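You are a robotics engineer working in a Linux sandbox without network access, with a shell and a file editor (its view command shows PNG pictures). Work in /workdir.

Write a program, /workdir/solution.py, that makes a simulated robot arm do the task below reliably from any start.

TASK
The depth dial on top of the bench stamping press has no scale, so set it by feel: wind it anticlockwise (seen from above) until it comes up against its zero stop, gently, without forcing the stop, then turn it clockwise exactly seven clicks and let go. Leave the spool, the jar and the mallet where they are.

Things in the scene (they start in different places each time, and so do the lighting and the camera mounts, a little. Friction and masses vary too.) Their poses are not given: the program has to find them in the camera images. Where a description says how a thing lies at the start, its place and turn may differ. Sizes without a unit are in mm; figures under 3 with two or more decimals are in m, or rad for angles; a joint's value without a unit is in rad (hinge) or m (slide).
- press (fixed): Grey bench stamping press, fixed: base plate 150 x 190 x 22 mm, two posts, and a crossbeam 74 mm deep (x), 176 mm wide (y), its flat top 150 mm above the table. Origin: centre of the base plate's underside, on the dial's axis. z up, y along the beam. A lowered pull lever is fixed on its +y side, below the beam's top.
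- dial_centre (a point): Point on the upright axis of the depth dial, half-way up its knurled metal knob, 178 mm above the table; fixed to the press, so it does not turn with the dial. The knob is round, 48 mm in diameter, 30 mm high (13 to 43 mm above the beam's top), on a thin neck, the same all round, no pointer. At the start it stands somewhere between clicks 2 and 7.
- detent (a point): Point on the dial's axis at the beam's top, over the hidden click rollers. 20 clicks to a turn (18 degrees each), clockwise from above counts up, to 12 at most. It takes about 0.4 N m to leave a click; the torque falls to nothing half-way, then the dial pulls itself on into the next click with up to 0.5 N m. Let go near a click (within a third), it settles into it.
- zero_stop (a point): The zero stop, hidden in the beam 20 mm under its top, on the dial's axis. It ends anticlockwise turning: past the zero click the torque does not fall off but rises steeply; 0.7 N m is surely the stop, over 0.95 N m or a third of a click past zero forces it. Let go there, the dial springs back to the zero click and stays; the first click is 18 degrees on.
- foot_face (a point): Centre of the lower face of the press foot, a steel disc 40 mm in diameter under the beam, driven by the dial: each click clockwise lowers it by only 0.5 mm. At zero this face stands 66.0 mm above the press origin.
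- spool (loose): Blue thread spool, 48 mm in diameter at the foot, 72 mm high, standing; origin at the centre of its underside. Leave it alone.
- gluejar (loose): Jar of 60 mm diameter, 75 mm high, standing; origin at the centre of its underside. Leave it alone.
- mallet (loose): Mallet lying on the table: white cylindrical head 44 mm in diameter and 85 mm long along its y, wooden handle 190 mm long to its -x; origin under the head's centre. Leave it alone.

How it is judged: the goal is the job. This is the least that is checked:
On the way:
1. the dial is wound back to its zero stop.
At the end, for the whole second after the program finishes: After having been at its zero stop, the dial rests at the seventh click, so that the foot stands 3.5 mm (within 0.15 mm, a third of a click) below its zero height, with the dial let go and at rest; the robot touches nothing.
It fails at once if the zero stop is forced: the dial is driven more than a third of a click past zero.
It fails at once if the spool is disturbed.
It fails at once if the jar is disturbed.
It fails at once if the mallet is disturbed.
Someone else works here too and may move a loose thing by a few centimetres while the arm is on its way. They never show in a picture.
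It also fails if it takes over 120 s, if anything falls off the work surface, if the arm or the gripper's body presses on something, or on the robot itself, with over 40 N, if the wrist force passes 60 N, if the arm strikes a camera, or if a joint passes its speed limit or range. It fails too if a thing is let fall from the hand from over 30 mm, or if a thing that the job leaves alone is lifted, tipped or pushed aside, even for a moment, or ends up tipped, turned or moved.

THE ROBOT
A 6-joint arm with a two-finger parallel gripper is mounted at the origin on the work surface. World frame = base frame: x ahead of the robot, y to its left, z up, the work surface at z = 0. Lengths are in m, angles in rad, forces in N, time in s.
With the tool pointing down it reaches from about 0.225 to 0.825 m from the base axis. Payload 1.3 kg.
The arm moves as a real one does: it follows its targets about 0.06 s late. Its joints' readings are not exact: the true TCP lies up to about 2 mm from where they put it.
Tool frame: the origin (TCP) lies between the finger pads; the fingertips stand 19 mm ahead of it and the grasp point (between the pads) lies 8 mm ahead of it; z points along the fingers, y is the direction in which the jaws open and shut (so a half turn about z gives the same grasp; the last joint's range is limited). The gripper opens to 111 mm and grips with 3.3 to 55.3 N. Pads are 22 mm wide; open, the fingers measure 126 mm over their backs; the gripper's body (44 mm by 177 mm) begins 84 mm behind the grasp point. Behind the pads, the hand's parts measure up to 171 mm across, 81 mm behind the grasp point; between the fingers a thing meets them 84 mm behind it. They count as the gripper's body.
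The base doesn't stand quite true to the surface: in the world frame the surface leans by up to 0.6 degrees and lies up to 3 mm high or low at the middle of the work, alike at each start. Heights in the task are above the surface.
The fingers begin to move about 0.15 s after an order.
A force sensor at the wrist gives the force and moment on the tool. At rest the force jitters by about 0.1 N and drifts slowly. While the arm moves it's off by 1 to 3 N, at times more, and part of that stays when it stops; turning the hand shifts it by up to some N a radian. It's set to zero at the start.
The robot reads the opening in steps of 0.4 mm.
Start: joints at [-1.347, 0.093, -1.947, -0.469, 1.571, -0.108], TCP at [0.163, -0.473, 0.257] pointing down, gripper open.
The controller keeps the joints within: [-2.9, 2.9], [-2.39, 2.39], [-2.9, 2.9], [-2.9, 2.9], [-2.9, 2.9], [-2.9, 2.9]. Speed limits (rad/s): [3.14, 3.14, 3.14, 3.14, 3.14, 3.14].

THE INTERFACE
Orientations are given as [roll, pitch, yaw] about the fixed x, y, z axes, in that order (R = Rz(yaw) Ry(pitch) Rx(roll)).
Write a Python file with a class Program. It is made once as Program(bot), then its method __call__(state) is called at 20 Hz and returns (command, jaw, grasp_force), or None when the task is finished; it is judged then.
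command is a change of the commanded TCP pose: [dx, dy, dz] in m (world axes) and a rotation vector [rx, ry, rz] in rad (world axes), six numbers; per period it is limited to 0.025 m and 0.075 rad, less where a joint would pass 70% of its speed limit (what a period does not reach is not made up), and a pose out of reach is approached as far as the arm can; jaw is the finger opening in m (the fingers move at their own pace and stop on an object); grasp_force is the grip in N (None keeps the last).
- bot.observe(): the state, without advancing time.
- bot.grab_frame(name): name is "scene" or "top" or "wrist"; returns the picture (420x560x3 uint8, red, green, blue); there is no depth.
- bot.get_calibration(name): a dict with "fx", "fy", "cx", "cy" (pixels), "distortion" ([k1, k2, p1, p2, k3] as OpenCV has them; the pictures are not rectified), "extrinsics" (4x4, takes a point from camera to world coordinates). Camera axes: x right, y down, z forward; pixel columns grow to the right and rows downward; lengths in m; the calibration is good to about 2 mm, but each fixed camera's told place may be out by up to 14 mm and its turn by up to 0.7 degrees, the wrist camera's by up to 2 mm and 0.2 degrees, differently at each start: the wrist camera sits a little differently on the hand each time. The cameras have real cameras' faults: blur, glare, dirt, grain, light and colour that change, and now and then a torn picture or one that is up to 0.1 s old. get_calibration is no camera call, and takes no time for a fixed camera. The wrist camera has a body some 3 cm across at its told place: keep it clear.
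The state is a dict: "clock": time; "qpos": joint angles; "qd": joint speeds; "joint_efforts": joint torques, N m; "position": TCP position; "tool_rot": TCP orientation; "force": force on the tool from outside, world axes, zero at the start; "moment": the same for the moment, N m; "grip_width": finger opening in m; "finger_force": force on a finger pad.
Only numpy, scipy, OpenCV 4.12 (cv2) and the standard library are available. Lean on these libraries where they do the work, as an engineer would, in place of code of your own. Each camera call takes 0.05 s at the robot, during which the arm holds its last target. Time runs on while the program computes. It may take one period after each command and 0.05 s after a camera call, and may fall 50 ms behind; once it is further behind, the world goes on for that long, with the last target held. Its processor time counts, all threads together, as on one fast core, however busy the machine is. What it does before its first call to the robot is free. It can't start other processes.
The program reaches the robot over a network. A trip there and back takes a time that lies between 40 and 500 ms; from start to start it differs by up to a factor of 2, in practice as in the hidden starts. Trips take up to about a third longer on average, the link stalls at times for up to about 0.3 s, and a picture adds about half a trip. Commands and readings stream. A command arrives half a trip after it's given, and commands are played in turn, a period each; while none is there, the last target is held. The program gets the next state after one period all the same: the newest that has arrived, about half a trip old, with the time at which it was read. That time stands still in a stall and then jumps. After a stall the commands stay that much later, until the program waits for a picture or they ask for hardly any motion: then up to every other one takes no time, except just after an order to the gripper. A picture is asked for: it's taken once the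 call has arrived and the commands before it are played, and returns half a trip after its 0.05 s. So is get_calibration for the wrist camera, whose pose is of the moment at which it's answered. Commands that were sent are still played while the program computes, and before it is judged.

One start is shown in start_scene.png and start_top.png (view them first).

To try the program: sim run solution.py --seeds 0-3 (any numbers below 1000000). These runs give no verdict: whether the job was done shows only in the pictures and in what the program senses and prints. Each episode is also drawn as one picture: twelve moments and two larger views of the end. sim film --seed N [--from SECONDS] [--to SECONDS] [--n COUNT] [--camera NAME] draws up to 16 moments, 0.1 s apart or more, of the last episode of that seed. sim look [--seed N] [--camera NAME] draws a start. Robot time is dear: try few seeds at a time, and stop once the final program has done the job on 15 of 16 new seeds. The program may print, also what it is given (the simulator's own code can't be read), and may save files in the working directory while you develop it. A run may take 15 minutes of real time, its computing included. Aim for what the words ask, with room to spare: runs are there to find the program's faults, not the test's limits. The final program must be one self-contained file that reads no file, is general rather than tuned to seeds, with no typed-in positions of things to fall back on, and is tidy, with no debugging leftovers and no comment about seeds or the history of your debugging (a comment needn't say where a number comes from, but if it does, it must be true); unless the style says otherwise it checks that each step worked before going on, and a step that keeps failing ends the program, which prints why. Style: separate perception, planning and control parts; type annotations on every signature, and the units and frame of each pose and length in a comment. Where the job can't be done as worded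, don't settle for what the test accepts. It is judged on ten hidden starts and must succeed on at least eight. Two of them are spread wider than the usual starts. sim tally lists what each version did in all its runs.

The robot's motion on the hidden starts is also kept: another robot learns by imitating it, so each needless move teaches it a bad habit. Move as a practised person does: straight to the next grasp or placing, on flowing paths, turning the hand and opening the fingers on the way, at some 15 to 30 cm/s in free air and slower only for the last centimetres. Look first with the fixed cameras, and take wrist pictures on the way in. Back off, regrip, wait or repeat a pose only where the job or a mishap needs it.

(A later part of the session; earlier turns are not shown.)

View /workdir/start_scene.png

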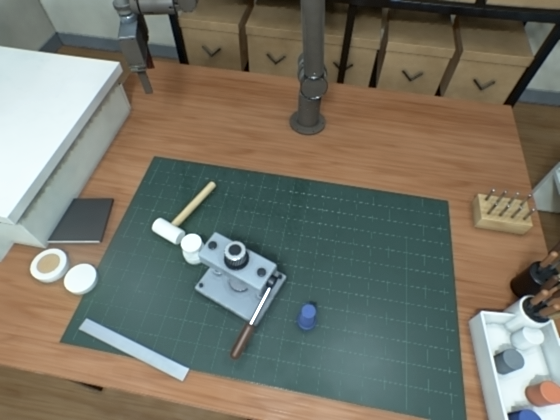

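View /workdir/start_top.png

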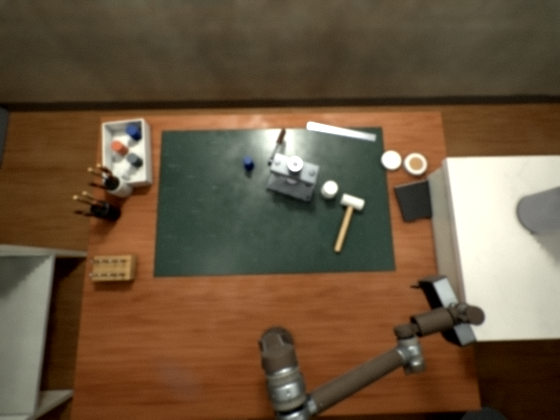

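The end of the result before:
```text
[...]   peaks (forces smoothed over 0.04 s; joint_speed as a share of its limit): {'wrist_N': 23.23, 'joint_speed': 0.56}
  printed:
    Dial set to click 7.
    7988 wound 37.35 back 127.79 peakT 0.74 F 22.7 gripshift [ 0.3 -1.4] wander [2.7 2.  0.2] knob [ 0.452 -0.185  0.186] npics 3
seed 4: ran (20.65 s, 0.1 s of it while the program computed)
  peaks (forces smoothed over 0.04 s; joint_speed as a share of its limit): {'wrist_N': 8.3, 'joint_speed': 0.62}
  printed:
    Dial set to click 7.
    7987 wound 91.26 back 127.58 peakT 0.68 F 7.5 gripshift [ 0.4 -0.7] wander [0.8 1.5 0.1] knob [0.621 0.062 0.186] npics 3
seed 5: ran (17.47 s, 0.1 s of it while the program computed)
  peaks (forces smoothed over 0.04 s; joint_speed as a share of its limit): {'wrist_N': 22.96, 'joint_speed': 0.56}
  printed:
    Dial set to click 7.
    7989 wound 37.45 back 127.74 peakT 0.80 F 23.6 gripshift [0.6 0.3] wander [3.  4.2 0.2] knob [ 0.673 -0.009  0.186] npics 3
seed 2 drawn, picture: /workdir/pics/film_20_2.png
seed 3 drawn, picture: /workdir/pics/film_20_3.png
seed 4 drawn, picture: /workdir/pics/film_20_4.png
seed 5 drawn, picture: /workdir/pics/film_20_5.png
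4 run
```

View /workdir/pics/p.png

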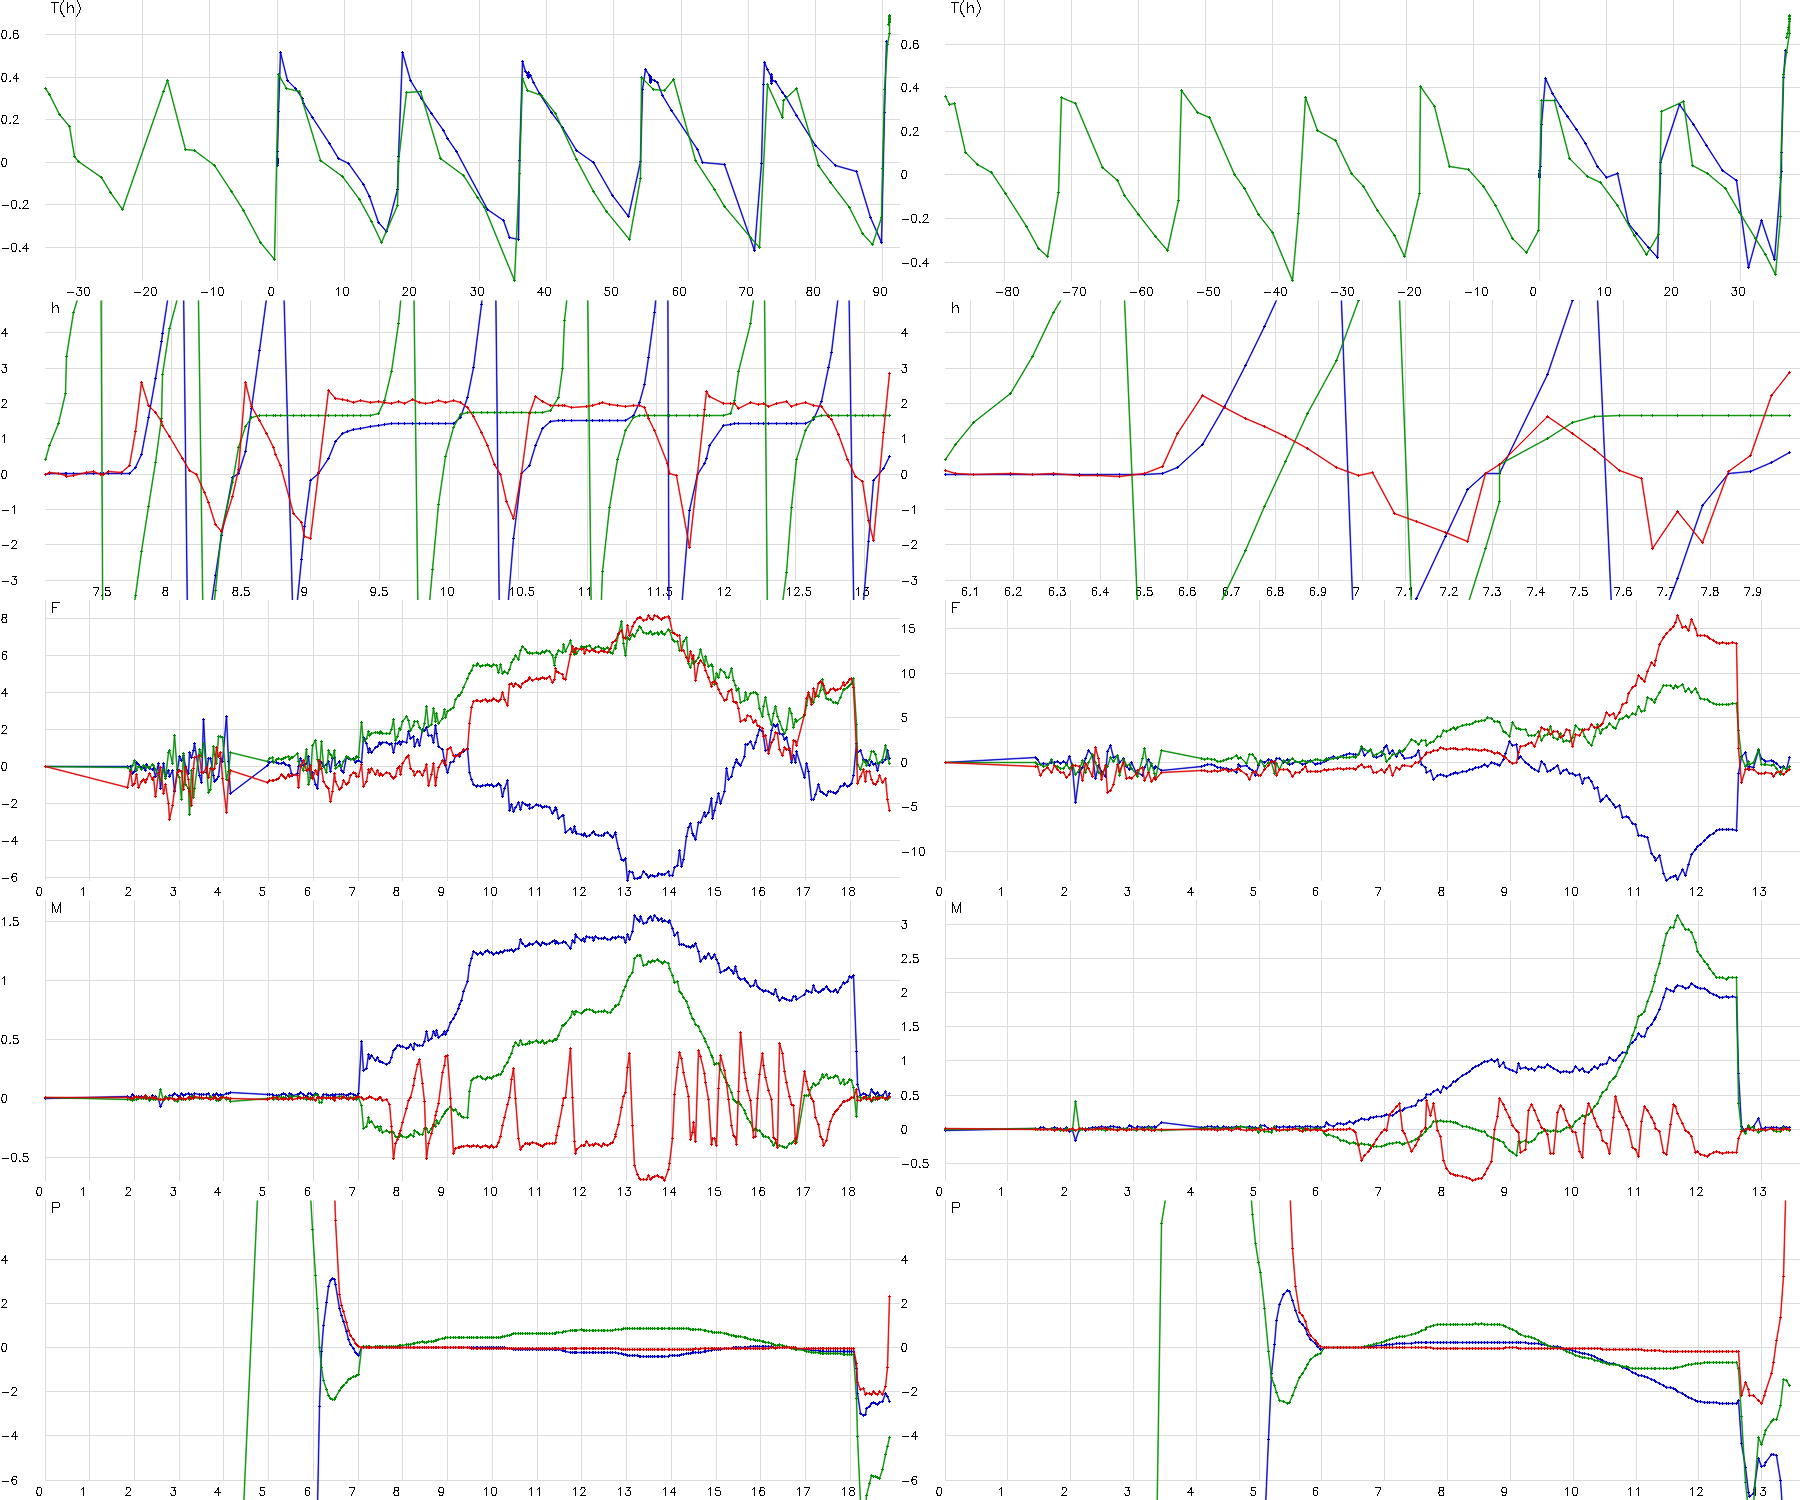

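```bash
cd /workdir; python3 - <<'E'
import pickle,numpy as np
np.set_printoptions(precision=2,suppress=True,linewidth=220)
for f,st in((7984,5),(7989,3)):
  L=pickle.load(open(f'data/r{f}.pkl','rb'))['log']
  P0=[l for l in L if 'wind' in l[0]][0][1]['position'];q0=[l for l in L if 'wind' in l[0]][0][1]['qpos'];print(q0)
  L=[l for l in L if 'take_knob/move' not in l[0]][20:]
  for l in L[::st]:
    s=l[1];print(f"{s['clock']:.2f}",(s['position']-P0)*1e3,(l[2]-P0)*1e3,np.degrees(s['qpos']-q0),f"{np.degrees(l[4]):.2f} {np.degrees(l[3]):.2f}",s['force'].round(1),s['moment'],s['joint_efforts'].round(1))
E
```

```text
[-0.31  0.09 -2.2  -0.73  1.58 -0.03]
5.83 [-27.76  10.05  71.97] [-0.91  0.5   9.02] [  0.33 -10.92   3.89  14.77  -0.35   0.34] -16.15 -15.94 [ 0.2  0.9 -0.2] [ 0.02 -0.01  0.  ] [-1.7 -1.3 11.9 -3.1 -0.1 -0.2]
6.08 [-7.26  1.77 54.1 ] [-0.74  0.43 -0.27] [ 0.1  -6.41  4.47 10.65 -0.36  0.11] -16.15 -15.94 [-1.2  0.4 -0.4] [0.03 0.02 0.01] [-1.6 -2.9  5.7 -3.3 -0.1 -0.1]
6.33 [ 2.75 -2.19 21.09] [-0.74  0.43 -0.27] [ 0.01 -1.93  2.18  3.64 -0.37  0.02] -16.15 -15.94 [ 0.3  0.9 -1.2] [0.02 0.   0.  ] [-1.7 -3.8  5.4 -3.2 -0.1 -0.1]
6.58 [ 1.76 -1.94  2.39] [-0.74  0.43 -0.27] [ 0.   -0.01  0.38  0.15 -0.37  0.  ] -16.14 -15.94 [ 0.3  0.1 -1.3] [ 0.03  0.01 -0.  ] [-1.5 -4.1  5.4 -3.3 -0.1 -0.1]
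6.83 [ 0.14 -1.41  0.54] [-0.74  0.43 -0.27] [ 0.   -0.    0.08  0.   -0.37 -0.01] -16.13 -15.94 [ 0.4  0.4 -0.5] [0.04 0.   0.  ] [-1.4 -5.1  5.1 -3.1 -0.1 -0.1]
7.08 [0. 0. 0.] [-0.55  0.39 -0.27] [0. 0. 0. 0. 0. 0.] -16.14 -15.74 [0.2 2.4 0.1] [ 0.48 -0.06  0.  ] [-1.3 -5.9  4.9 -2.9 -0.3 -0.1]
7.29 [-0.01  0.02  0.  ] [-0.04  0.27 -0.27] [ 0.02 -0.   -0.01 -0.02 -0.04  0.02] -16.13 -11.57 [ 0.7  1.8 -0.1] [ 0.36 -0.2   0.01] [-1.2 -6.5  4.8 -2.7 -0.3 -0.1]
7.54 [-0.01  0.04  0.  ] [ 0.11  0.25 -0.27] [ 0.03 -0.   -0.02 -0.03 -0.07  0.03] -16.13 -5.32 [ 1.3  1.8 -0.5] [ 0.3  -0.29 -0.02] [-1.3 -7.2  4.7 -2.3 -0.3 -0.1]
7.83 [-0.01  0.05  0.  ] [ 0.13  0.25 -0.27] [ 0.03 -0.   -0.02 -0.04 -0.06 -1.58] -14.53 0.93 [ 1.3  1.4 -0.5] [ 0.42 -0.32 -0.39] [-1.2 -5.3  5.8 -1.7 -0.7 -0.6]
8.07 [0.01 0.12 0.  ] [ 0.17  0.34 -0.27] [ 0.04 -0.   -0.02 -0.04 -0.05 -7.72] -8.38 7.39 [1.3 2.7 0.5] [ 0.42 -0.34 -0.09] [-1.2 -5.   6.  -1.8 -0.7 -0.2]
8.32 [0.02 0.21 0.  ] [ 0.21  0.44 -0.27] [  0.05  -0.    -0.02  -0.03  -0.05 -15.08] -1.01 16.57 [ 1.5  2.4 -0.3] [ 0.45 -0.29  0.28] [-1.2 -4.9  6.1 -1.7 -0.7  0.1]
8.57 [0.02 0.27 0.  ] [ 0.26  0.52 -0.27] [  0.05  -0.01  -0.02  -0.03  -0.03 -19.8 ] 3.71 21.47 [ 1.7  2.2 -1. ] [ 0.49 -0.29 -0.38] [-1.1 -4.8  6.1 -1.7 -0.8 -0.6]
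8.78 [ 0.01  0.35 -0.  ] [ 0.24  0.61 -0.27] [  0.05  -0.01  -0.02  -0.03  -0.02 -26.59] 10.50 21.51 [ 1.1  2.3 -0.1] [ 0.51 -0.21 -0.05] [-1.  -4.7  6.1 -1.7 -0.7 -0.1]
9.06 [-0.    0.45 -0.01] [ 0.06  0.77 -0.27] [  0.05  -0.01  -0.02  -0.02   0.02 -35.97] 19.87 21.51 [0.2 3.1 1. ] [ 0.64 -0.07 -0.01] [-0.9 -4.7  6.2 -1.7 -0.8 -0.2]
9.31 [-0.02  0.45 -0.01] [ 0.06  0.91 -0.27] [  0.06  -0.01  -0.02  -0.02  -0.01 -37.2 ] 21.12 21.51 [0.8 4.  0.8] [ 0.83 -0.16 -0.41] [-0.5 -2.8  7.4 -1.3 -1.1 -0.6]
9.58 [ 0.    0.44 -0.03] [-0.04  1.09 -0.27] [  0.08  -0.    -0.01  -0.01  -0.05 -37.34] 21.28 22.77 [-1.   5.4  3.5] [ 1.24  0.17 -0.4 ] [-0.3 -2.3  8.2 -1.  -1.4 -0.6]
9.83 [ 0.    0.45 -0.03] [-0.14  1.18 -0.27] [  0.08  -0.    -0.01  -0.01  -0.05 -37.34] 21.28 32.95 [-1.   5.5  3.6] [ 1.24  0.16 -0.4 ] [-0.  -2.3  8.1 -1.  -1.4 -0.6]
10.08 [ 0.    0.45 -0.03] [-0.16  1.19 -0.27] [  0.08  -0.    -0.01  -0.01  -0.05 -37.52] 21.46 39.55 [-1.   5.4  3.5] [ 1.24  0.19 -0.41] [ 0.1 -2.7  8.  -1.  -1.5 -0.6]
10.32 [-0.03  0.52 -0.04] [-0.18  1.2  -0.27] [  0.09  -0.01  -0.01  -0.    -0.06 -44.43] 28.39 39.61 [-0.7  5.   3.3] [ 1.25  0.31 -0.05] [ 0.2 -3.   7.7 -1.  -1.5 -0.2]
10.58 [-0.09  0.64 -0.05] [-0.36  1.37 -0.27] [  0.12  -0.01  -0.02   0.01  -0.11 -54.13] 38.11 39.61 [-2.   5.8  4.4] [ 1.27  0.45 -0.34] [-0.2 -3.   7.7 -1.  -1.3 -0.5]
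10.82 [-0.09  0.64 -0.05] [-0.4   1.48 -0.27] [  0.12  -0.01  -0.02   0.01  -0.09 -55.4 ] 39.38 40.86 [-2.   6.1  4.7] [ 1.3   0.47 -0.39] [-0.2 -3.2  7.6 -1.1 -1.4 -0.5]
11.08 [-0.09  0.65 -0.05] [-0.42  1.49 -0.27] [  0.12  -0.01  -0.02   0.01  -0.09 -55.4 ] 39.38 50.93 [-2.1  6.1  4.8] [ 1.3   0.47 -0.4 ] [-0.  -3.7  7.4 -1.1 -1.4 -0.6]
11.33 [-0.09  0.64 -0.05] [-0.44  1.5  -0.27] [  0.11  -0.01  -0.02   0.01  -0.09 -55.55] 39.52 57.45 [-2.6  6.   4.6] [ 1.33  0.48 -0.39] [ 0.2 -3.8  7.3 -1.1 -1.4 -0.6]
11.57 [-0.14  0.7  -0.05] [-0.49  1.51 -0.27] [  0.13  -0.02  -0.02   0.02  -0.11 -62.29] 46.29 57.51 [-2.7  6.2  5. ] [ 1.31  0.62 -0.06] [ 0.1 -3.9  7.3 -1.1 -1.3 -0.2]
11.84 [-0.22  0.79 -0.06] [-0.66  1.62 -0.27] [  0.16  -0.03  -0.02   0.04  -0.15 -72.14] 56.16 57.51 [-3.2  6.   6.2] [ 1.32  0.71 -0.36] [-0.2 -3.9  7.3 -1.2 -1.3 -0.6]
12.06 [-0.22  0.79 -0.06] [-0.75  1.67 -0.27] [  0.16  -0.03  -0.02   0.04  -0.15 -73.26] 57.28 57.93 [-3.6  6.4  6.1] [ 1.33  0.74 -0.4 ] [-0.3 -4.   7.3 -1.3 -1.3 -0.6]
12.31 [-0.22  0.79 -0.06] [-0.77  1.68 -0.27] [  0.15  -0.03  -0.02   0.04  -0.13 -73.27] 57.29 66.51 [-3.7  6.4  6.2] [ 1.37  0.72 -0.38] [-0.2 -4.5  6.9 -1.3 -1.3 -0.6]
12.57 [-0.22  0.79 -0.06] [-0.78  1.68 -0.27] [  0.15  -0.03  -0.02   0.04  -0.14 -73.27] 57.29 75.09 [-3.6  6.4  6.2] [ 1.35  0.73 -0.4 ] [-0.2 -4.8  6.7 -1.3 -1.3 -0.6]
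12.81 [-0.25  0.81 -0.07] [-0.83  1.72 -0.27] [  0.16  -0.03  -0.02   0.05  -0.15 -76.95] 60.97 75.51 [-4.5  7.1  7.2] [ 1.37  0.8  -0.22] [-0.2 -4.9  6.6 -1.3 -1.3 -0.3]
13.07 [-0.36  0.88 -0.08] [-1.09  1.79 -0.27] [  0.18  -0.04  -0.03   0.06  -0.2  -89.64] 73.69 75.51 [-5.7  6.9  7.1] [1.34 1.03 0.38] [-0.1 -4.9  6.6 -1.3 -1.2  0.3]
13.32 [-0.39  0.87 -0.09] [-1.25  1.88 -0.27] [  0.15  -0.04  -0.03   0.08  -0.12 -90.87] 74.88 75.19 [-6.   7.5  8.1] [ 1.54  1.21 -0.69] [-0.2 -4.9  6.7 -1.3 -1.3 -0.9]
13.57 [-0.39  0.87 -0.09] [-1.28  1.89 -0.27] [  0.15  -0.04  -0.02   0.09  -0.13 -90.89] 74.90 70.20 [-5.9  7.2  8. ] [ 1.5   1.17 -0.67] [-0.1 -5.7  6.3 -1.4 -1.3 -0.9]
13.80 [-0.39  0.87 -0.09] [-1.28  1.89 -0.27] [  0.15  -0.04  -0.02   0.09  -0.13 -90.89] 74.90 60.55 [-5.8  7.2  8. ] [ 1.49  1.14 -0.68] [-0.1 -6.2  6.  -1.4 -1.2 -0.9]
14.07 [-0.36  0.87 -0.09] [-1.25  1.86 -0.27] [  0.17  -0.04  -0.03   0.07  -0.18 -89.8 ] 73.84 50.57 [-5.5  6.7  7.2] [1.38 0.98 0.03] [-0.1 -6.3  5.9 -1.4 -1.3  0.2]
14.33 [-0.29  0.85 -0.08] [-1.09  1.81 -0.27] [  0.19  -0.03  -0.02   0.06  -0.21 -82.05] 66.10 40.60 [-3.8  7.   5.9] [1.28 0.82 0.1 ] [-0.3 -6.3  5.9 -1.5 -1.2  0.2]
14.53 [-0.22  0.79 -0.07] [-0.87  1.64 -0.27] [  0.17  -0.02  -0.02   0.05  -0.17 -72.64] 56.67 30.62 [-4.   5.7  4.6] [ 1.31  0.62 -0.37] [-0.3 -6.3  5.9 -1.4 -1.2 -0.2]
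14.83 [-0.14  0.73 -0.06] [-0.65  1.58 -0.27] [  0.17  -0.01  -0.01   0.04  -0.19 -61.98] 46.01 20.64 [-2.5  5.4  4.8] [ 1.22  0.43 -0.01] [-0.4 -6.   6.1 -1.4 -1.3  0.1]
15.04 [-0.1   0.68 -0.05] [-0.47  1.41 -0.27] [  0.17  -0.01  -0.01   0.03  -0.2  -53.81] 37.84 10.67 [-1.5  4.8  4.2] [1.14 0.29 0.08] [-0.4 -5.1  6.5 -1.4 -1.2  0.2]
15.33 [-0.02  0.56 -0.04] [-0.24  1.32 -0.27] [  0.16   0.    -0.     0.01  -0.2  -41.2 ] 25.22 0.69 [-0.5  5.3  4.1] [ 1.08  0.05 -0.23] [-0.4 -4.6  6.8 -1.4 -1.2 -0.1]
15.53 [-0.01  0.51 -0.04] [-0.06  1.12 -0.27] [  0.17   0.     0.     0.    -0.24 -35.11] 19.15 -9.29 [0.1 3.5 2.4] [ 1.   -0.05  0.55] [-0.6 -4.2  7.1 -1.4 -1.3  0.8]
15.83 [ 0.03  0.35 -0.03] [ 0.12  0.96 -0.27] [  0.15   0.01   0.    -0.01  -0.23 -21.19] 5.21 -19.26 [1.  4.  2.4] [ 0.96 -0.28 -0.33] [-0.6 -3.4  7.5 -1.3 -1.3 -0.2]
16.06 [ 0.03  0.28 -0.02] [ 0.24  0.78 -0.27] [  0.16   0.01   0.    -0.02  -0.27 -13.85] -2.13 -29.24 [1.6 3.2 1.6] [ 0.91 -0.32  0.28] [-0.7 -2.8  7.8 -1.3 -1.2  0.4]
16.33 [ 0.02  0.11 -0.02] [ 0.27  0.6  -0.27] [ 0.13  0.01  0.   -0.03 -0.25 -1.23] -14.78 -39.22 [2.2 3.2 1.8] [ 0.92 -0.38 -0.35] [-0.9 -2.2  8.2 -1.3 -1.2 -0.2]
16.57 [-0.01  0.04 -0.02] [ 0.24  0.38 -0.27] [ 0.14  0.01  0.   -0.03 -0.31  6.93] -22.92 -48.45 [1.6 2.  0.9] [ 0.84 -0.42  0.14] [-1.  -1.7  8.4 -1.2 -1.2  0.3]
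16.79 [-0.06 -0.09 -0.02] [ 0.07  0.28 -0.27] [ 0.13  0.01 -0.   -0.03 -0.31 17.03] -33.04 -52.09 [0.8 2.4 1.2] [ 0.84 -0.38 -0.33] [-1.3 -1.8  8.4 -1.2 -1.1 -0.2]
17.06 [-0.1  -0.18 -0.05] [-0.05  0.27 -0.27] [ 0.15  0.02  0.   -0.02 -0.38 26.2 ] -42.19 -52.19 [-0.3  3.9  4. ] [0.91 0.02 0.07] [-1.5 -2.1  8.6 -1.2 -1.1  0.2]
17.33 [-0.16 -0.26 -0.05] [-0.29  0.28 -0.27] [ 0.14  0.01  0.   -0.01 -0.39 33.92] -49.92 -52.19 [-1.3  4.1  4.6] [ 0.91  0.16 -0.32] [-1.9 -2.1  8.7 -1.1 -1.1 -0.1]
17.55 [-0.18 -0.27 -0.05] [-0.32  0.3  -0.27] [ 0.14  0.01  0.   -0.01 -0.4  35.98] -51.97 -52.19 [-1.4  3.6  4.2] [ 0.9   0.18 -0.2 ] [-2.9 -1.2  9.3 -0.8 -1.  -0. ]
17.84 [-0.19 -0.3  -0.05] [-0.32  0.3  -0.27] [ 0.12  0.01  0.01  0.01 -0.35 36.07] -52.09 -52.19 [-1.   4.2  4.5] [ 0.98  0.16 -0.03] [-3.6 -1.3  9.5 -0.9 -0.9  0. ]
18.07 [-0.19 -0.32 -0.06] [-0.32  0.3  -0.27] [ 0.09  0.01  0.01  0.02 -0.3  36.09] -52.14 -52.19 [-0.5  4.8  4.3] [1.04 0.09 0.01] [-4.  -1.1  9.5 -0.9 -1.   0.2]
18.33 [-3.05 -7.19 -2.14] [-0.32  0.3   9.01] [-0.25  0.19 -0.04  0.15 -1.62 36.04] -52.42 -52.19 [ 0.3  0.2 -0.8] [0.03 0.01 0.01] [-1.7 -3.9 10.  -1.2 -0.1  0.1]
18.57 [-2.53 -5.86 -2.09] [-0.32  0.3  42.45] [-0.24  0.19 -0.03  0.14 -1.26 36.16] -52.53 -52.19 [ 0.2  0.6 -1. ] [ 0.03 -0.01  0.  ] [-1.8 -3.6 10.6 -1.2 -0.1  0.1]
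18.83 [-2.21 -4.48 -0.9 ] [-0.32  0.3  51.73] [-0.25  0.09  0.34  0.96 -0.84 36.21] -52.59 -52.19 [ 0.9  0.5 -1.8] [ 0.01 -0.01 -0.  ] [  0.  -17.5  11.6  -1.3   0.1   0.1]
[-0.09  0.56 -1.52 -0.51  1.58  0.04]
6.58 [-38.96  -3.51  72.99] [-0.87 -0.28  9.06] [-0.57 -9.25 -1.25  8.01 -0.24 -0.6 ] -7.51 -7.27 [-0.1 -1.2 -0.7] [-0.03  0.02  0.04] [ 1.1 -7.9 12.4 -1.1 -0.1  0.2]
6.71 [-25.31  -4.7   66.99] [-0.65 -0.28  0.5 ] [-0.54 -7.14  0.9   8.1  -0.26 -0.46] -7.63 -7.27 [-0.7 -0.7  0.4] [-0.04  0.01  0.02] [ 1.8 -8.4 11.8 -2.2 -0.1  0.1]
6.88 [-10.74  -3.98  49.16] [-0.64 -0.28 -0.26] [-0.36 -4.26  2.27  6.76 -0.24 -0.33] -7.57 -7.27 [ 0.5  0.8 -1.4] [-0.01 -0.01  0.03] [ 1.6 -9.4 11.8 -3.  -0.1  0.1]
7.03 [-1.78 -3.41 31.98] [-0.64 -0.28 -0.26] [-0.22 -2.24  2.23  4.4  -0.26 -0.27] -7.50 -7.27 [ 1.  -0.6 -1.1] [-0.05  0.02  0.06] [  1.6 -10.2   6.   -3.1  -0.1   0.1]
7.17 [ 1.77 -2.87 15.27] [-0.64 -0.28 -0.26] [-0.16 -0.83  1.36  1.93 -0.24 -0.25] -7.45 -7.27 [-1.6 -0.1 -0.7] [-0.03  0.02  0.04] [  1.6 -11.1   6.4  -3.4  -0.2   0.2]
7.32 [ 0.88 -2.54  2.76] [-0.64 -0.28 -0.26] [-0.13 -0.08  0.35  0.36 -0.24 -0.24] -7.44 -7.27 [-0.7 -0.5 -0.8] [-0.04  0.04  0.04] [  1.6 -10.9   6.3  -3.3  -0.2   0.1]
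7.46 [ 0.48 -2.39  0.95] [-0.64 -0.28 -0.26] [-0.12 -0.01  0.12  0.05 -0.25 -0.24] -7.43 -7.27 [-0.3 -0.8 -0.8] [-0.02  0.03  0.03] [  1.6 -10.9   5.8  -3.1  -0.1   0.1]
7.62 [ 0.03 -2.3   0.33] [-0.64 -0.28 -0.26] [-0.12 -0.01  0.04  0.03 -0.25 -0.24] -7.43 -7.27 [-0.5 -0.9 -1. ] [-0.02  0.02  0.03] [  1.6 -11.1   5.9  -3.   -0.1   0.1]
7.77 [-0.1  -1.48  0.06] [-0.64 -0.28 -0.26] [-0.13 -0.01  0.    0.03 -0.   -0.22] -7.45 -7.27 [ 0.5  2.3 -0.6] [ 0.27 -0.01  0.01] [  1.5 -11.1   5.9  -2.9  -0.2   0.1]
7.92 [-0.   -0.01  0.01] [-0.18 -0.07 -0.26] [-0.01  0.    0.    0.01  0.02 -0.  ] -7.55 -6.02 [ 1.3 -0.6 -2.1] [ 0.25 -0.29  0.01] [  0.5 -11.2   5.6  -2.8  -0.4   0.1]
8.07 [ 0.   -0.08  0.  ] [ 0.01  0.08 -0.26] [-0.05 -0.    0.    0.02  0.15 -0.04] -7.56 -2.90 [ 0.8  0.8 -1.4] [ 0.42 -0.19  0.02] [  1.  -11.4   5.4  -2.7  -0.4   0.1]
8.22 [ 0.   -0.03  0.  ] [ 0.1   0.11 -0.26] [-0.02 -0.    0.    0.01  0.06 -0.02] -7.55 0.85 [ 0.8 -0.1 -1.6] [ 0.31 -0.26  0.04] [  0.9 -11.6   5.3  -2.5  -0.5   0.1]
8.34 [-0.01 -0.06  0.  ] [ 0.17  0.15 -0.26] [-0.04 -0.01 -0.01 -0.01  0.11 -0.03] -7.56 4.60 [ 1.3  0.6 -1.2] [ 0.38 -0.33  0.03] [  1.  -11.4   5.6  -2.4  -0.4  -0. ]
8.52 [-0.01 -0.02  0.  ] [ 0.2   0.21 -0.26] [-0.03 -0.01 -0.01 -0.01  0.1  -0.93] -6.65 8.35 [ 1.2  1.3 -1.5] [ 0.48 -0.35 -0.41] [ 0.8 -9.9  6.9 -1.6 -0.8 -0.7]
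8.66 [0.   0.13 0.  ] [ 0.28  0.37 -0.26] [-0.02 -0.   -0.01 -0.01  0.1  -4.12] -3.44 12.10 [ 2.   1.3 -1.1] [ 0.56 -0.36 -0.25] [ 0.8 -9.5  7.3 -1.4 -0.7 -0.4]
8.82 [0.01 0.34 0.  ] [ 0.33  0.52 -0.26] [-0.01 -0.01 -0.01 -0.01  0.12 -8.34] 0.79 16.34 [ 1.5  1.3 -0.8] [ 0.56 -0.32 -0.04] [ 0.7 -9.3  7.4 -1.4 -0.8 -0.2]
8.97 [-0.01  0.59  0.  ] [ 0.3   0.73 -0.26] [  0.01  -0.01  -0.01  -0.01   0.12 -13.33] 5.80 21.92 [ 1.6  1.2 -0.7] [ 0.54 -0.29  0.28] [ 0.3 -9.2  7.6 -1.4 -0.8  0.1]
9.12 [-0.02  0.81 -0.02] [ 0.12  0.95 -0.26] [  0.04  -0.    -0.01   0.01   0.09 -17.48] 9.97 27.17 [-0.4  1.8  1.3] [0.59 0.02 0.42] [ 0.4 -9.6  7.7 -1.4 -0.8  0.2]
9.28 [-0.03  0.87 -0.02] [ 0.04  1.11 -0.26] [  0.03  -0.01  -0.01   0.01   0.16 -19.33] 11.81 29.84 [-0.4  1.4  1.3] [ 0.66  0.09 -0.37] [ 0.6 -9.4  7.9 -1.3 -0.8 -0.6]
9.38 [-0.06  1.01 -0.03] [-0.04  1.29 -0.26] [  0.04  -0.01  -0.01   0.02   0.16 -22.15] 14.64 30.10 [-0.9  2.1  1.1] [ 0.65  0.19 -0.24] [ 0.7 -9.4  7.9 -1.3 -0.8 -0.4]
9.57 [-0.16  1.37 -0.03] [-0.2   1.47 -0.26] [  0.08  -0.01  -0.01   0.04   0.12 -29.18] 21.72 30.10 [-1.7  0.9  2.1] [0.62 0.37 0.06] [ 0.3 -9.6  7.7 -1.3 -0.8 -0.1]
9.71 [-0.28  1.66 -0.04] [-0.38  1.69 -0.26] [  0.11  -0.02  -0.01   0.07   0.08 -35.22] 27.79 30.10 [-1.9  1.   2.9] [0.59 0.65 0.43] [  0.3 -10.1   7.4  -1.4  -0.8   0.2]
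9.87 [-0.3   1.69 -0.05] [-0.57  1.91 -0.26] [  0.1   -0.02  -0.02   0.07   0.15 -36.35] 28.90 30.10 [-3.1  1.9  2.9] [ 0.73  0.66 -0.53] [ 0.2 -9.9  7.5 -1.4 -1.  -0.8]
10.02 [-0.32  1.73 -0.05] [-0.65  2.06 -0.26] [  0.11  -0.03  -0.02   0.08   0.11 -36.98] 29.55 29.78 [-2.7  1.9  2.8] [ 0.87  0.69 -0.66] [-0.1 -9.   8.1 -1.3 -1.1 -0.9]
10.14 [-0.33  1.74 -0.05] [-0.67  2.17 -0.26] [  0.12  -0.03  -0.02   0.08   0.08 -37.14] 29.71 27.66 [-2.4  2.4  2.7] [ 1.01  0.71 -0.7 ] [-0.5 -8.7  8.2 -1.4 -1.3 -0.9]
10.30 [-0.34  1.75 -0.05] [-0.67  2.25 -0.26] [  0.13  -0.02  -0.02   0.08   0.06 -37.25] 29.83 23.02 [-2.4  2.8  2.5] [ 1.17  0.71 -0.74] [-0.9 -8.4  8.3 -1.5 -1.5 -1. ]
10.45 [-0.35  1.76 -0.05] [-0.66  2.33 -0.26] [  0.14  -0.02  -0.01   0.08   0.02 -37.31] 29.90 17.13 [-2.2  3.3  2.6] [ 1.28  0.72 -0.76] [-1.3 -8.5  7.9 -1.7 -1.6 -1. ]
10.62 [-0.35  1.76 -0.06] [-0.64  2.4  -0.26] [  0.15  -0.02  -0.01   0.08  -0.   -37.21] 29.81 11.14 [-2.   3.6  2.4] [ 1.36  0.69 -0.69] [-1.4 -8.6  7.9 -1.7 -1.7 -0.5]
10.77 [-0.32  1.72 -0.06] [-0.59  2.4  -0.26] [  0.17  -0.02  -0.01   0.07  -0.07 -35.92] 28.54 5.15 [-1.4  3.3  2.5] [ 1.34  0.6  -0.08] [-1.5 -8.5  7.8 -1.9 -1.7 -0. ]
10.89 [-0.29  1.66 -0.05] [-0.55  2.31 -0.26] [  0.19  -0.02  -0.01   0.06  -0.16 -33.92] 26.57 -0.84 [-1.8  2.3  2. ] [1.23 0.47 0.43] [-1.5 -8.5  7.8 -1.8 -1.6  0.6]
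11.07 [-0.15  1.33 -0.04] [-0.34  2.14 -0.26] [  0.15  -0.01  -0.     0.03  -0.14 -26.77] 19.38 -6.82 [0.7 3.2 2. ] [1.26 0.18 0.05] [-1.4 -8.6  7.8 -1.8 -1.6  0.2]
11.22 [-0.05  0.98 -0.03] [-0.08  1.79 -0.26] [  0.13   0.     0.     0.01  -0.15 -19.14] 11.72 -12.81 [1.1 1.4 0.3] [ 1.25 -0.03 -0.3 ] [-1.3 -8.5  7.8 -1.8 -1.6 -0.1]
11.37 [-0.    0.83 -0.05] [-0.02  1.55 -0.26] [  0.14   0.01   0.01   0.    -0.22 -15.26] 7.85 -18.80 [-0.4  2.   1.5] [1.19 0.11 0.4 ] [-1.3 -9.   8.  -1.8 -1.6  0.6]
11.50 [ 0.04  0.55 -0.04] [-0.04  1.3  -0.26] [ 0.12  0.01  0.01 -0.01 -0.24 -9.53] 2.10 -24.79 [-0.7  2.3  1.8] [1.18 0.08 0.09] [-1.5 -8.9  8.1 -1.8 -1.5  0.2]
11.67 [ 0.05  0.17 -0.05] [-0.    0.96 -0.26] [ 0.1   0.02  0.01 -0.01 -0.28 -1.52] -5.93 -30.78 [-0.9  1.8  3.5] [ 1.18  0.14 -0.32] [-1.8 -8.5  8.7 -1.6 -1.5 -0.3]
11.81 [ 0.05  0.02 -0.07] [-0.15  0.6  -0.26] [ 0.11  0.02  0.02 -0.01 -0.36  2.34] -9.77 -36.77 [-2.6  0.5  3.3] [1.11 0.23 0.38] [-2.  -8.2  9.1 -1.5 -1.4  0.5]
11.95 [ 0.01 -0.28 -0.07] [-0.23  0.27 -0.26] [ 0.09  0.02  0.01 -0.01 -0.37  8.37] -15.83 -42.75 [-2.5  0.8  3.5] [1.12 0.27 0.09] [-2.2 -8.1  9.2 -1.5 -1.4  0.2]
12.12 [-0.09 -0.65 -0.07] [-0.33 -0.02 -0.26] [ 0.08  0.01  0.01  0.   -0.44 16.38] -23.85 -48.74 [-2.3  1.   4.3] [ 1.04  0.35 -0.34] [-2.4 -8.   9.2 -1.5 -1.3 -0.2]
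12.25 [-0.15 -0.77 -0.08] [-0.49 -0.3  -0.26] [ 0.09  0.01  0.01  0.01 -0.53 19.89] -27.34 -54.73 [-3.3  0.5  4.2] [0.99 0.42 0.37] [-2.7 -8.1  9.3 -1.4 -1.2  0.5]
12.41 [-0.28 -1.08 -0.09] [-0.75 -0.56 -0.26] [ 0.07 -0.   -0.    0.03 -0.54 26.6 ] -34.07 -60.72 [-4.8  0.9  5.3] [1.01 0.64 0.07] [-2.6 -8.5  8.9 -1.5 -1.2  0.2]
12.52 [-0.41 -1.34 -0.09] [-1.07 -0.77 -0.26] [ 0.05 -0.01 -0.    0.06 -0.54 32.1 ] -39.60 -66.71 [-6.9  1.2  5.5] [ 1.05  0.95 -0.22] [-2.6 -8.6  8.8 -1.5 -1.2 -0. ]
12.72 [-0.59 -1.56 -0.1 ] [-1.41 -0.99 -0.26] [ 0.06 -0.02 -0.02  0.08 -0.64 38.42] -45.91 -72.69 [-7.9  1.7  6.2] [0.99 1.14 0.36] [-3.1 -9.   8.5 -1.7 -1.   0.6]
12.87 [-0.8  -1.79 -0.11] [-1.83 -1.16 -0.26] [ 0.04 -0.04 -0.02  0.12 -0.66 44.81] -52.32 -78.68 [-9.9  2.1  7.1] [1.   1.54 0.03] [-3.3 -9.5  8.1 -1.7 -1.   0.2]
13.01 [-1.04 -2.01 -0.13] [-2.41 -1.37 -0.26] [ 0.03 -0.05 -0.04  0.17 -0.7  51.66] -59.17 -84.67 [-13.2   1.9   8.4] [ 1.    1.99 -0.25] [ -3.2 -10.1   7.6  -1.8  -1.   -0.1]
13.18 [-1.23 -2.13 -0.14] [-2.87 -1.48 -0.26] [ 0.05 -0.06 -0.04  0.2  -0.78 56.62] -64.11 -90.56 [-14.4   2.4   8.3] [0.96 2.3  0.36] [ -3.6 -11.1   6.8  -2.1  -1.    0.6]
13.32 [-1.48 -2.27 -0.16] [-3.37 -1.57 -0.26] [ 0.04 -0.08 -0.05  0.26 -0.8  62.67] -70.18 -95.21 [-15.8   3.3  10.2] [0.99 2.81 0.03] [ -3.6 -11.9   6.1  -2.3  -0.9   0.1]
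13.45 [-1.78 -2.37 -0.18] [-3.86 -1.63 -0.26] [ 0.04 -0.11 -0.09  0.26 -0.83 68.96] -76.46 -97.33 [-16.8   3.6  13.3] [ 0.98  3.21 -0.32] [ -3.8 -12.9   6.   -2.5  -0.9  -0.1]
13.57 [-1.94 -2.39 -0.2 ] [-4.28 -1.73 -0.26] [ 0.05 -0.13 -0.13  0.24 -0.89 72.15] -79.64 -97.65 [-18.1   2.9  14.9] [0.94 3.24 0.13] [ -4.  -14.1   5.7  -2.8  -0.8   0.3]
13.76 [-2.38 -2.45 -0.19] [-4.48 -1.84 -0.26] [ 0.05 -0.18 -0.22  0.21 -0.9  79.78] -87.28 -97.65 [-15.    2.4  14. ] [0.92 3.03 0.07] [ -4.1 -13.8   5.4  -3.2  -0.8   0.3]
13.92 [-2.75 -2.46 -0.19] [-4.65 -1.85 -0.26] [ 0.03 -0.23 -0.29  0.19 -0.86 86.23] -93.74 -97.65 [-14.    3.3  14.1] [ 0.99  2.91 -0.24] [ -3.8 -14.2   5.1  -3.5  -0.8  -0. ]
14.07 [-2.94 -2.46 -0.18] [-4.7  -1.81 -0.26] [ 0.02 -0.26 -0.35  0.14 -0.81 88.88] -96.41 -97.65 [-12.    3.3  12.8] [ 1.02  2.47 -0.4 ] [ -3.9 -14.7   4.8  -3.8  -0.8  -0.2]
14.20 [-3.   -2.46 -0.17] [-4.7  -1.81 -0.26] [ 0.01 -0.27 -0.4   0.08 -0.79 89.44] -96.98 -97.65 [-10.4   3.7  12.4] [ 1.01  2.26 -0.4 ] [ -3.9 -15.1   4.6  -3.7  -0.8  -0.2]
14.37 [-3.03 -2.46 -0.17] [-4.7  -1.81 -0.26] [ 0.   -0.29 -0.44  0.01 -0.77 89.47] -97.02 -97.65 [-9.4  3.6 12. ] [ 1.06  2.1  -0.41] [ -4.  -15.4   4.5  -3.6  -0.8  -0.2]
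14.52 [-3.05 -2.46 -0.17] [-4.7  -1.81 -0.26] [ 0.   -0.29 -0.46 -0.02 -0.77 89.47] -97.02 -97.65 [-9.   3.7 11.9] [ 1.04  2.02 -0.42] [ -4.  -15.5   4.3  -3.5  -0.8  -0.3]
14.65 [-3.05 -2.46 -0.17] [-4.7  -1.81 -0.26] [ 0.   -0.29 -0.47 -0.03 -0.77 89.48] -97.02 -97.65 [-8.8  3.6 11.9] [ 1.03  2.04 -0.42] [ -4.  -15.4   4.4  -3.5  -0.7  -0.2]
14.78 [-3.03 -2.48 -0.16] [-4.7  -1.81 -0.26] [ 0.   -0.29 -0.47 -0.04 -0.77 89.47] -97.01 -97.65 [-8.4  3.7 11. ] [ 1.    1.92 -0.41] [ -4.  -15.5   4.4  -3.6  -0.8  -0.2]
14.97 [ -4.05 -11.76  -2.95] [-4.7  -1.81  1.83] [-0.69 -0.16 -0.72 -0.3  -1.13 89.21] -97.44 -97.65 [ 1.1 -0.   0.6] [ 0.02 -0.08 -0.  ] [ -1.6 -20.1   5.7  -2.8   0.1   0.1]
15.12 [ -4.43 -11.13  -3.87] [-4.7  -1.81 14.98] [-0.83 -0.14 -0.8  -0.29 -0.5  89.56] -97.94 -97.65 [ 0.7  0.2 -0.2] [-0.01 -0.07  0.01] [ -1.6 -24.9   5.9  -3.    0.1   0.2]
15.26 [-4.87 -9.54 -3.48] [-4.7  -1.81 36.51] [-0.65 -0.22 -0.85 -0.26 -0.68 89.74] -97.93 -97.65 [-0.4  0.2 -0.8] [ 0.03 -0.01 -0.  ] [ -1.6 -25.    5.8  -3.3   0.1   0.1]
15.39 [-4.47 -6.6  -1.54] [-4.7  -1.81 49.66] [-0.53 -0.37 -0.85 -0.29 -0.23 89.84] -97.92 -97.65 [ 0.7 -0.1 -1.3] [-0.   -0.01 -0.02] [ -1.6 -24.8   5.8  -3.1   0.1   0.1]
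15.57 [-4.54 -4.61  0.62] [-4.7  -1.81 51.74] [-0.39 -0.57 -0.85 -0.24 -0.14 89.91] -97.84 -97.65 [ 0.8 -0.1 -1.3] [ 0.01 -0.05 -0.02] [ -0.9 -25.7   9.   -1.2  -0.    0.2]
```

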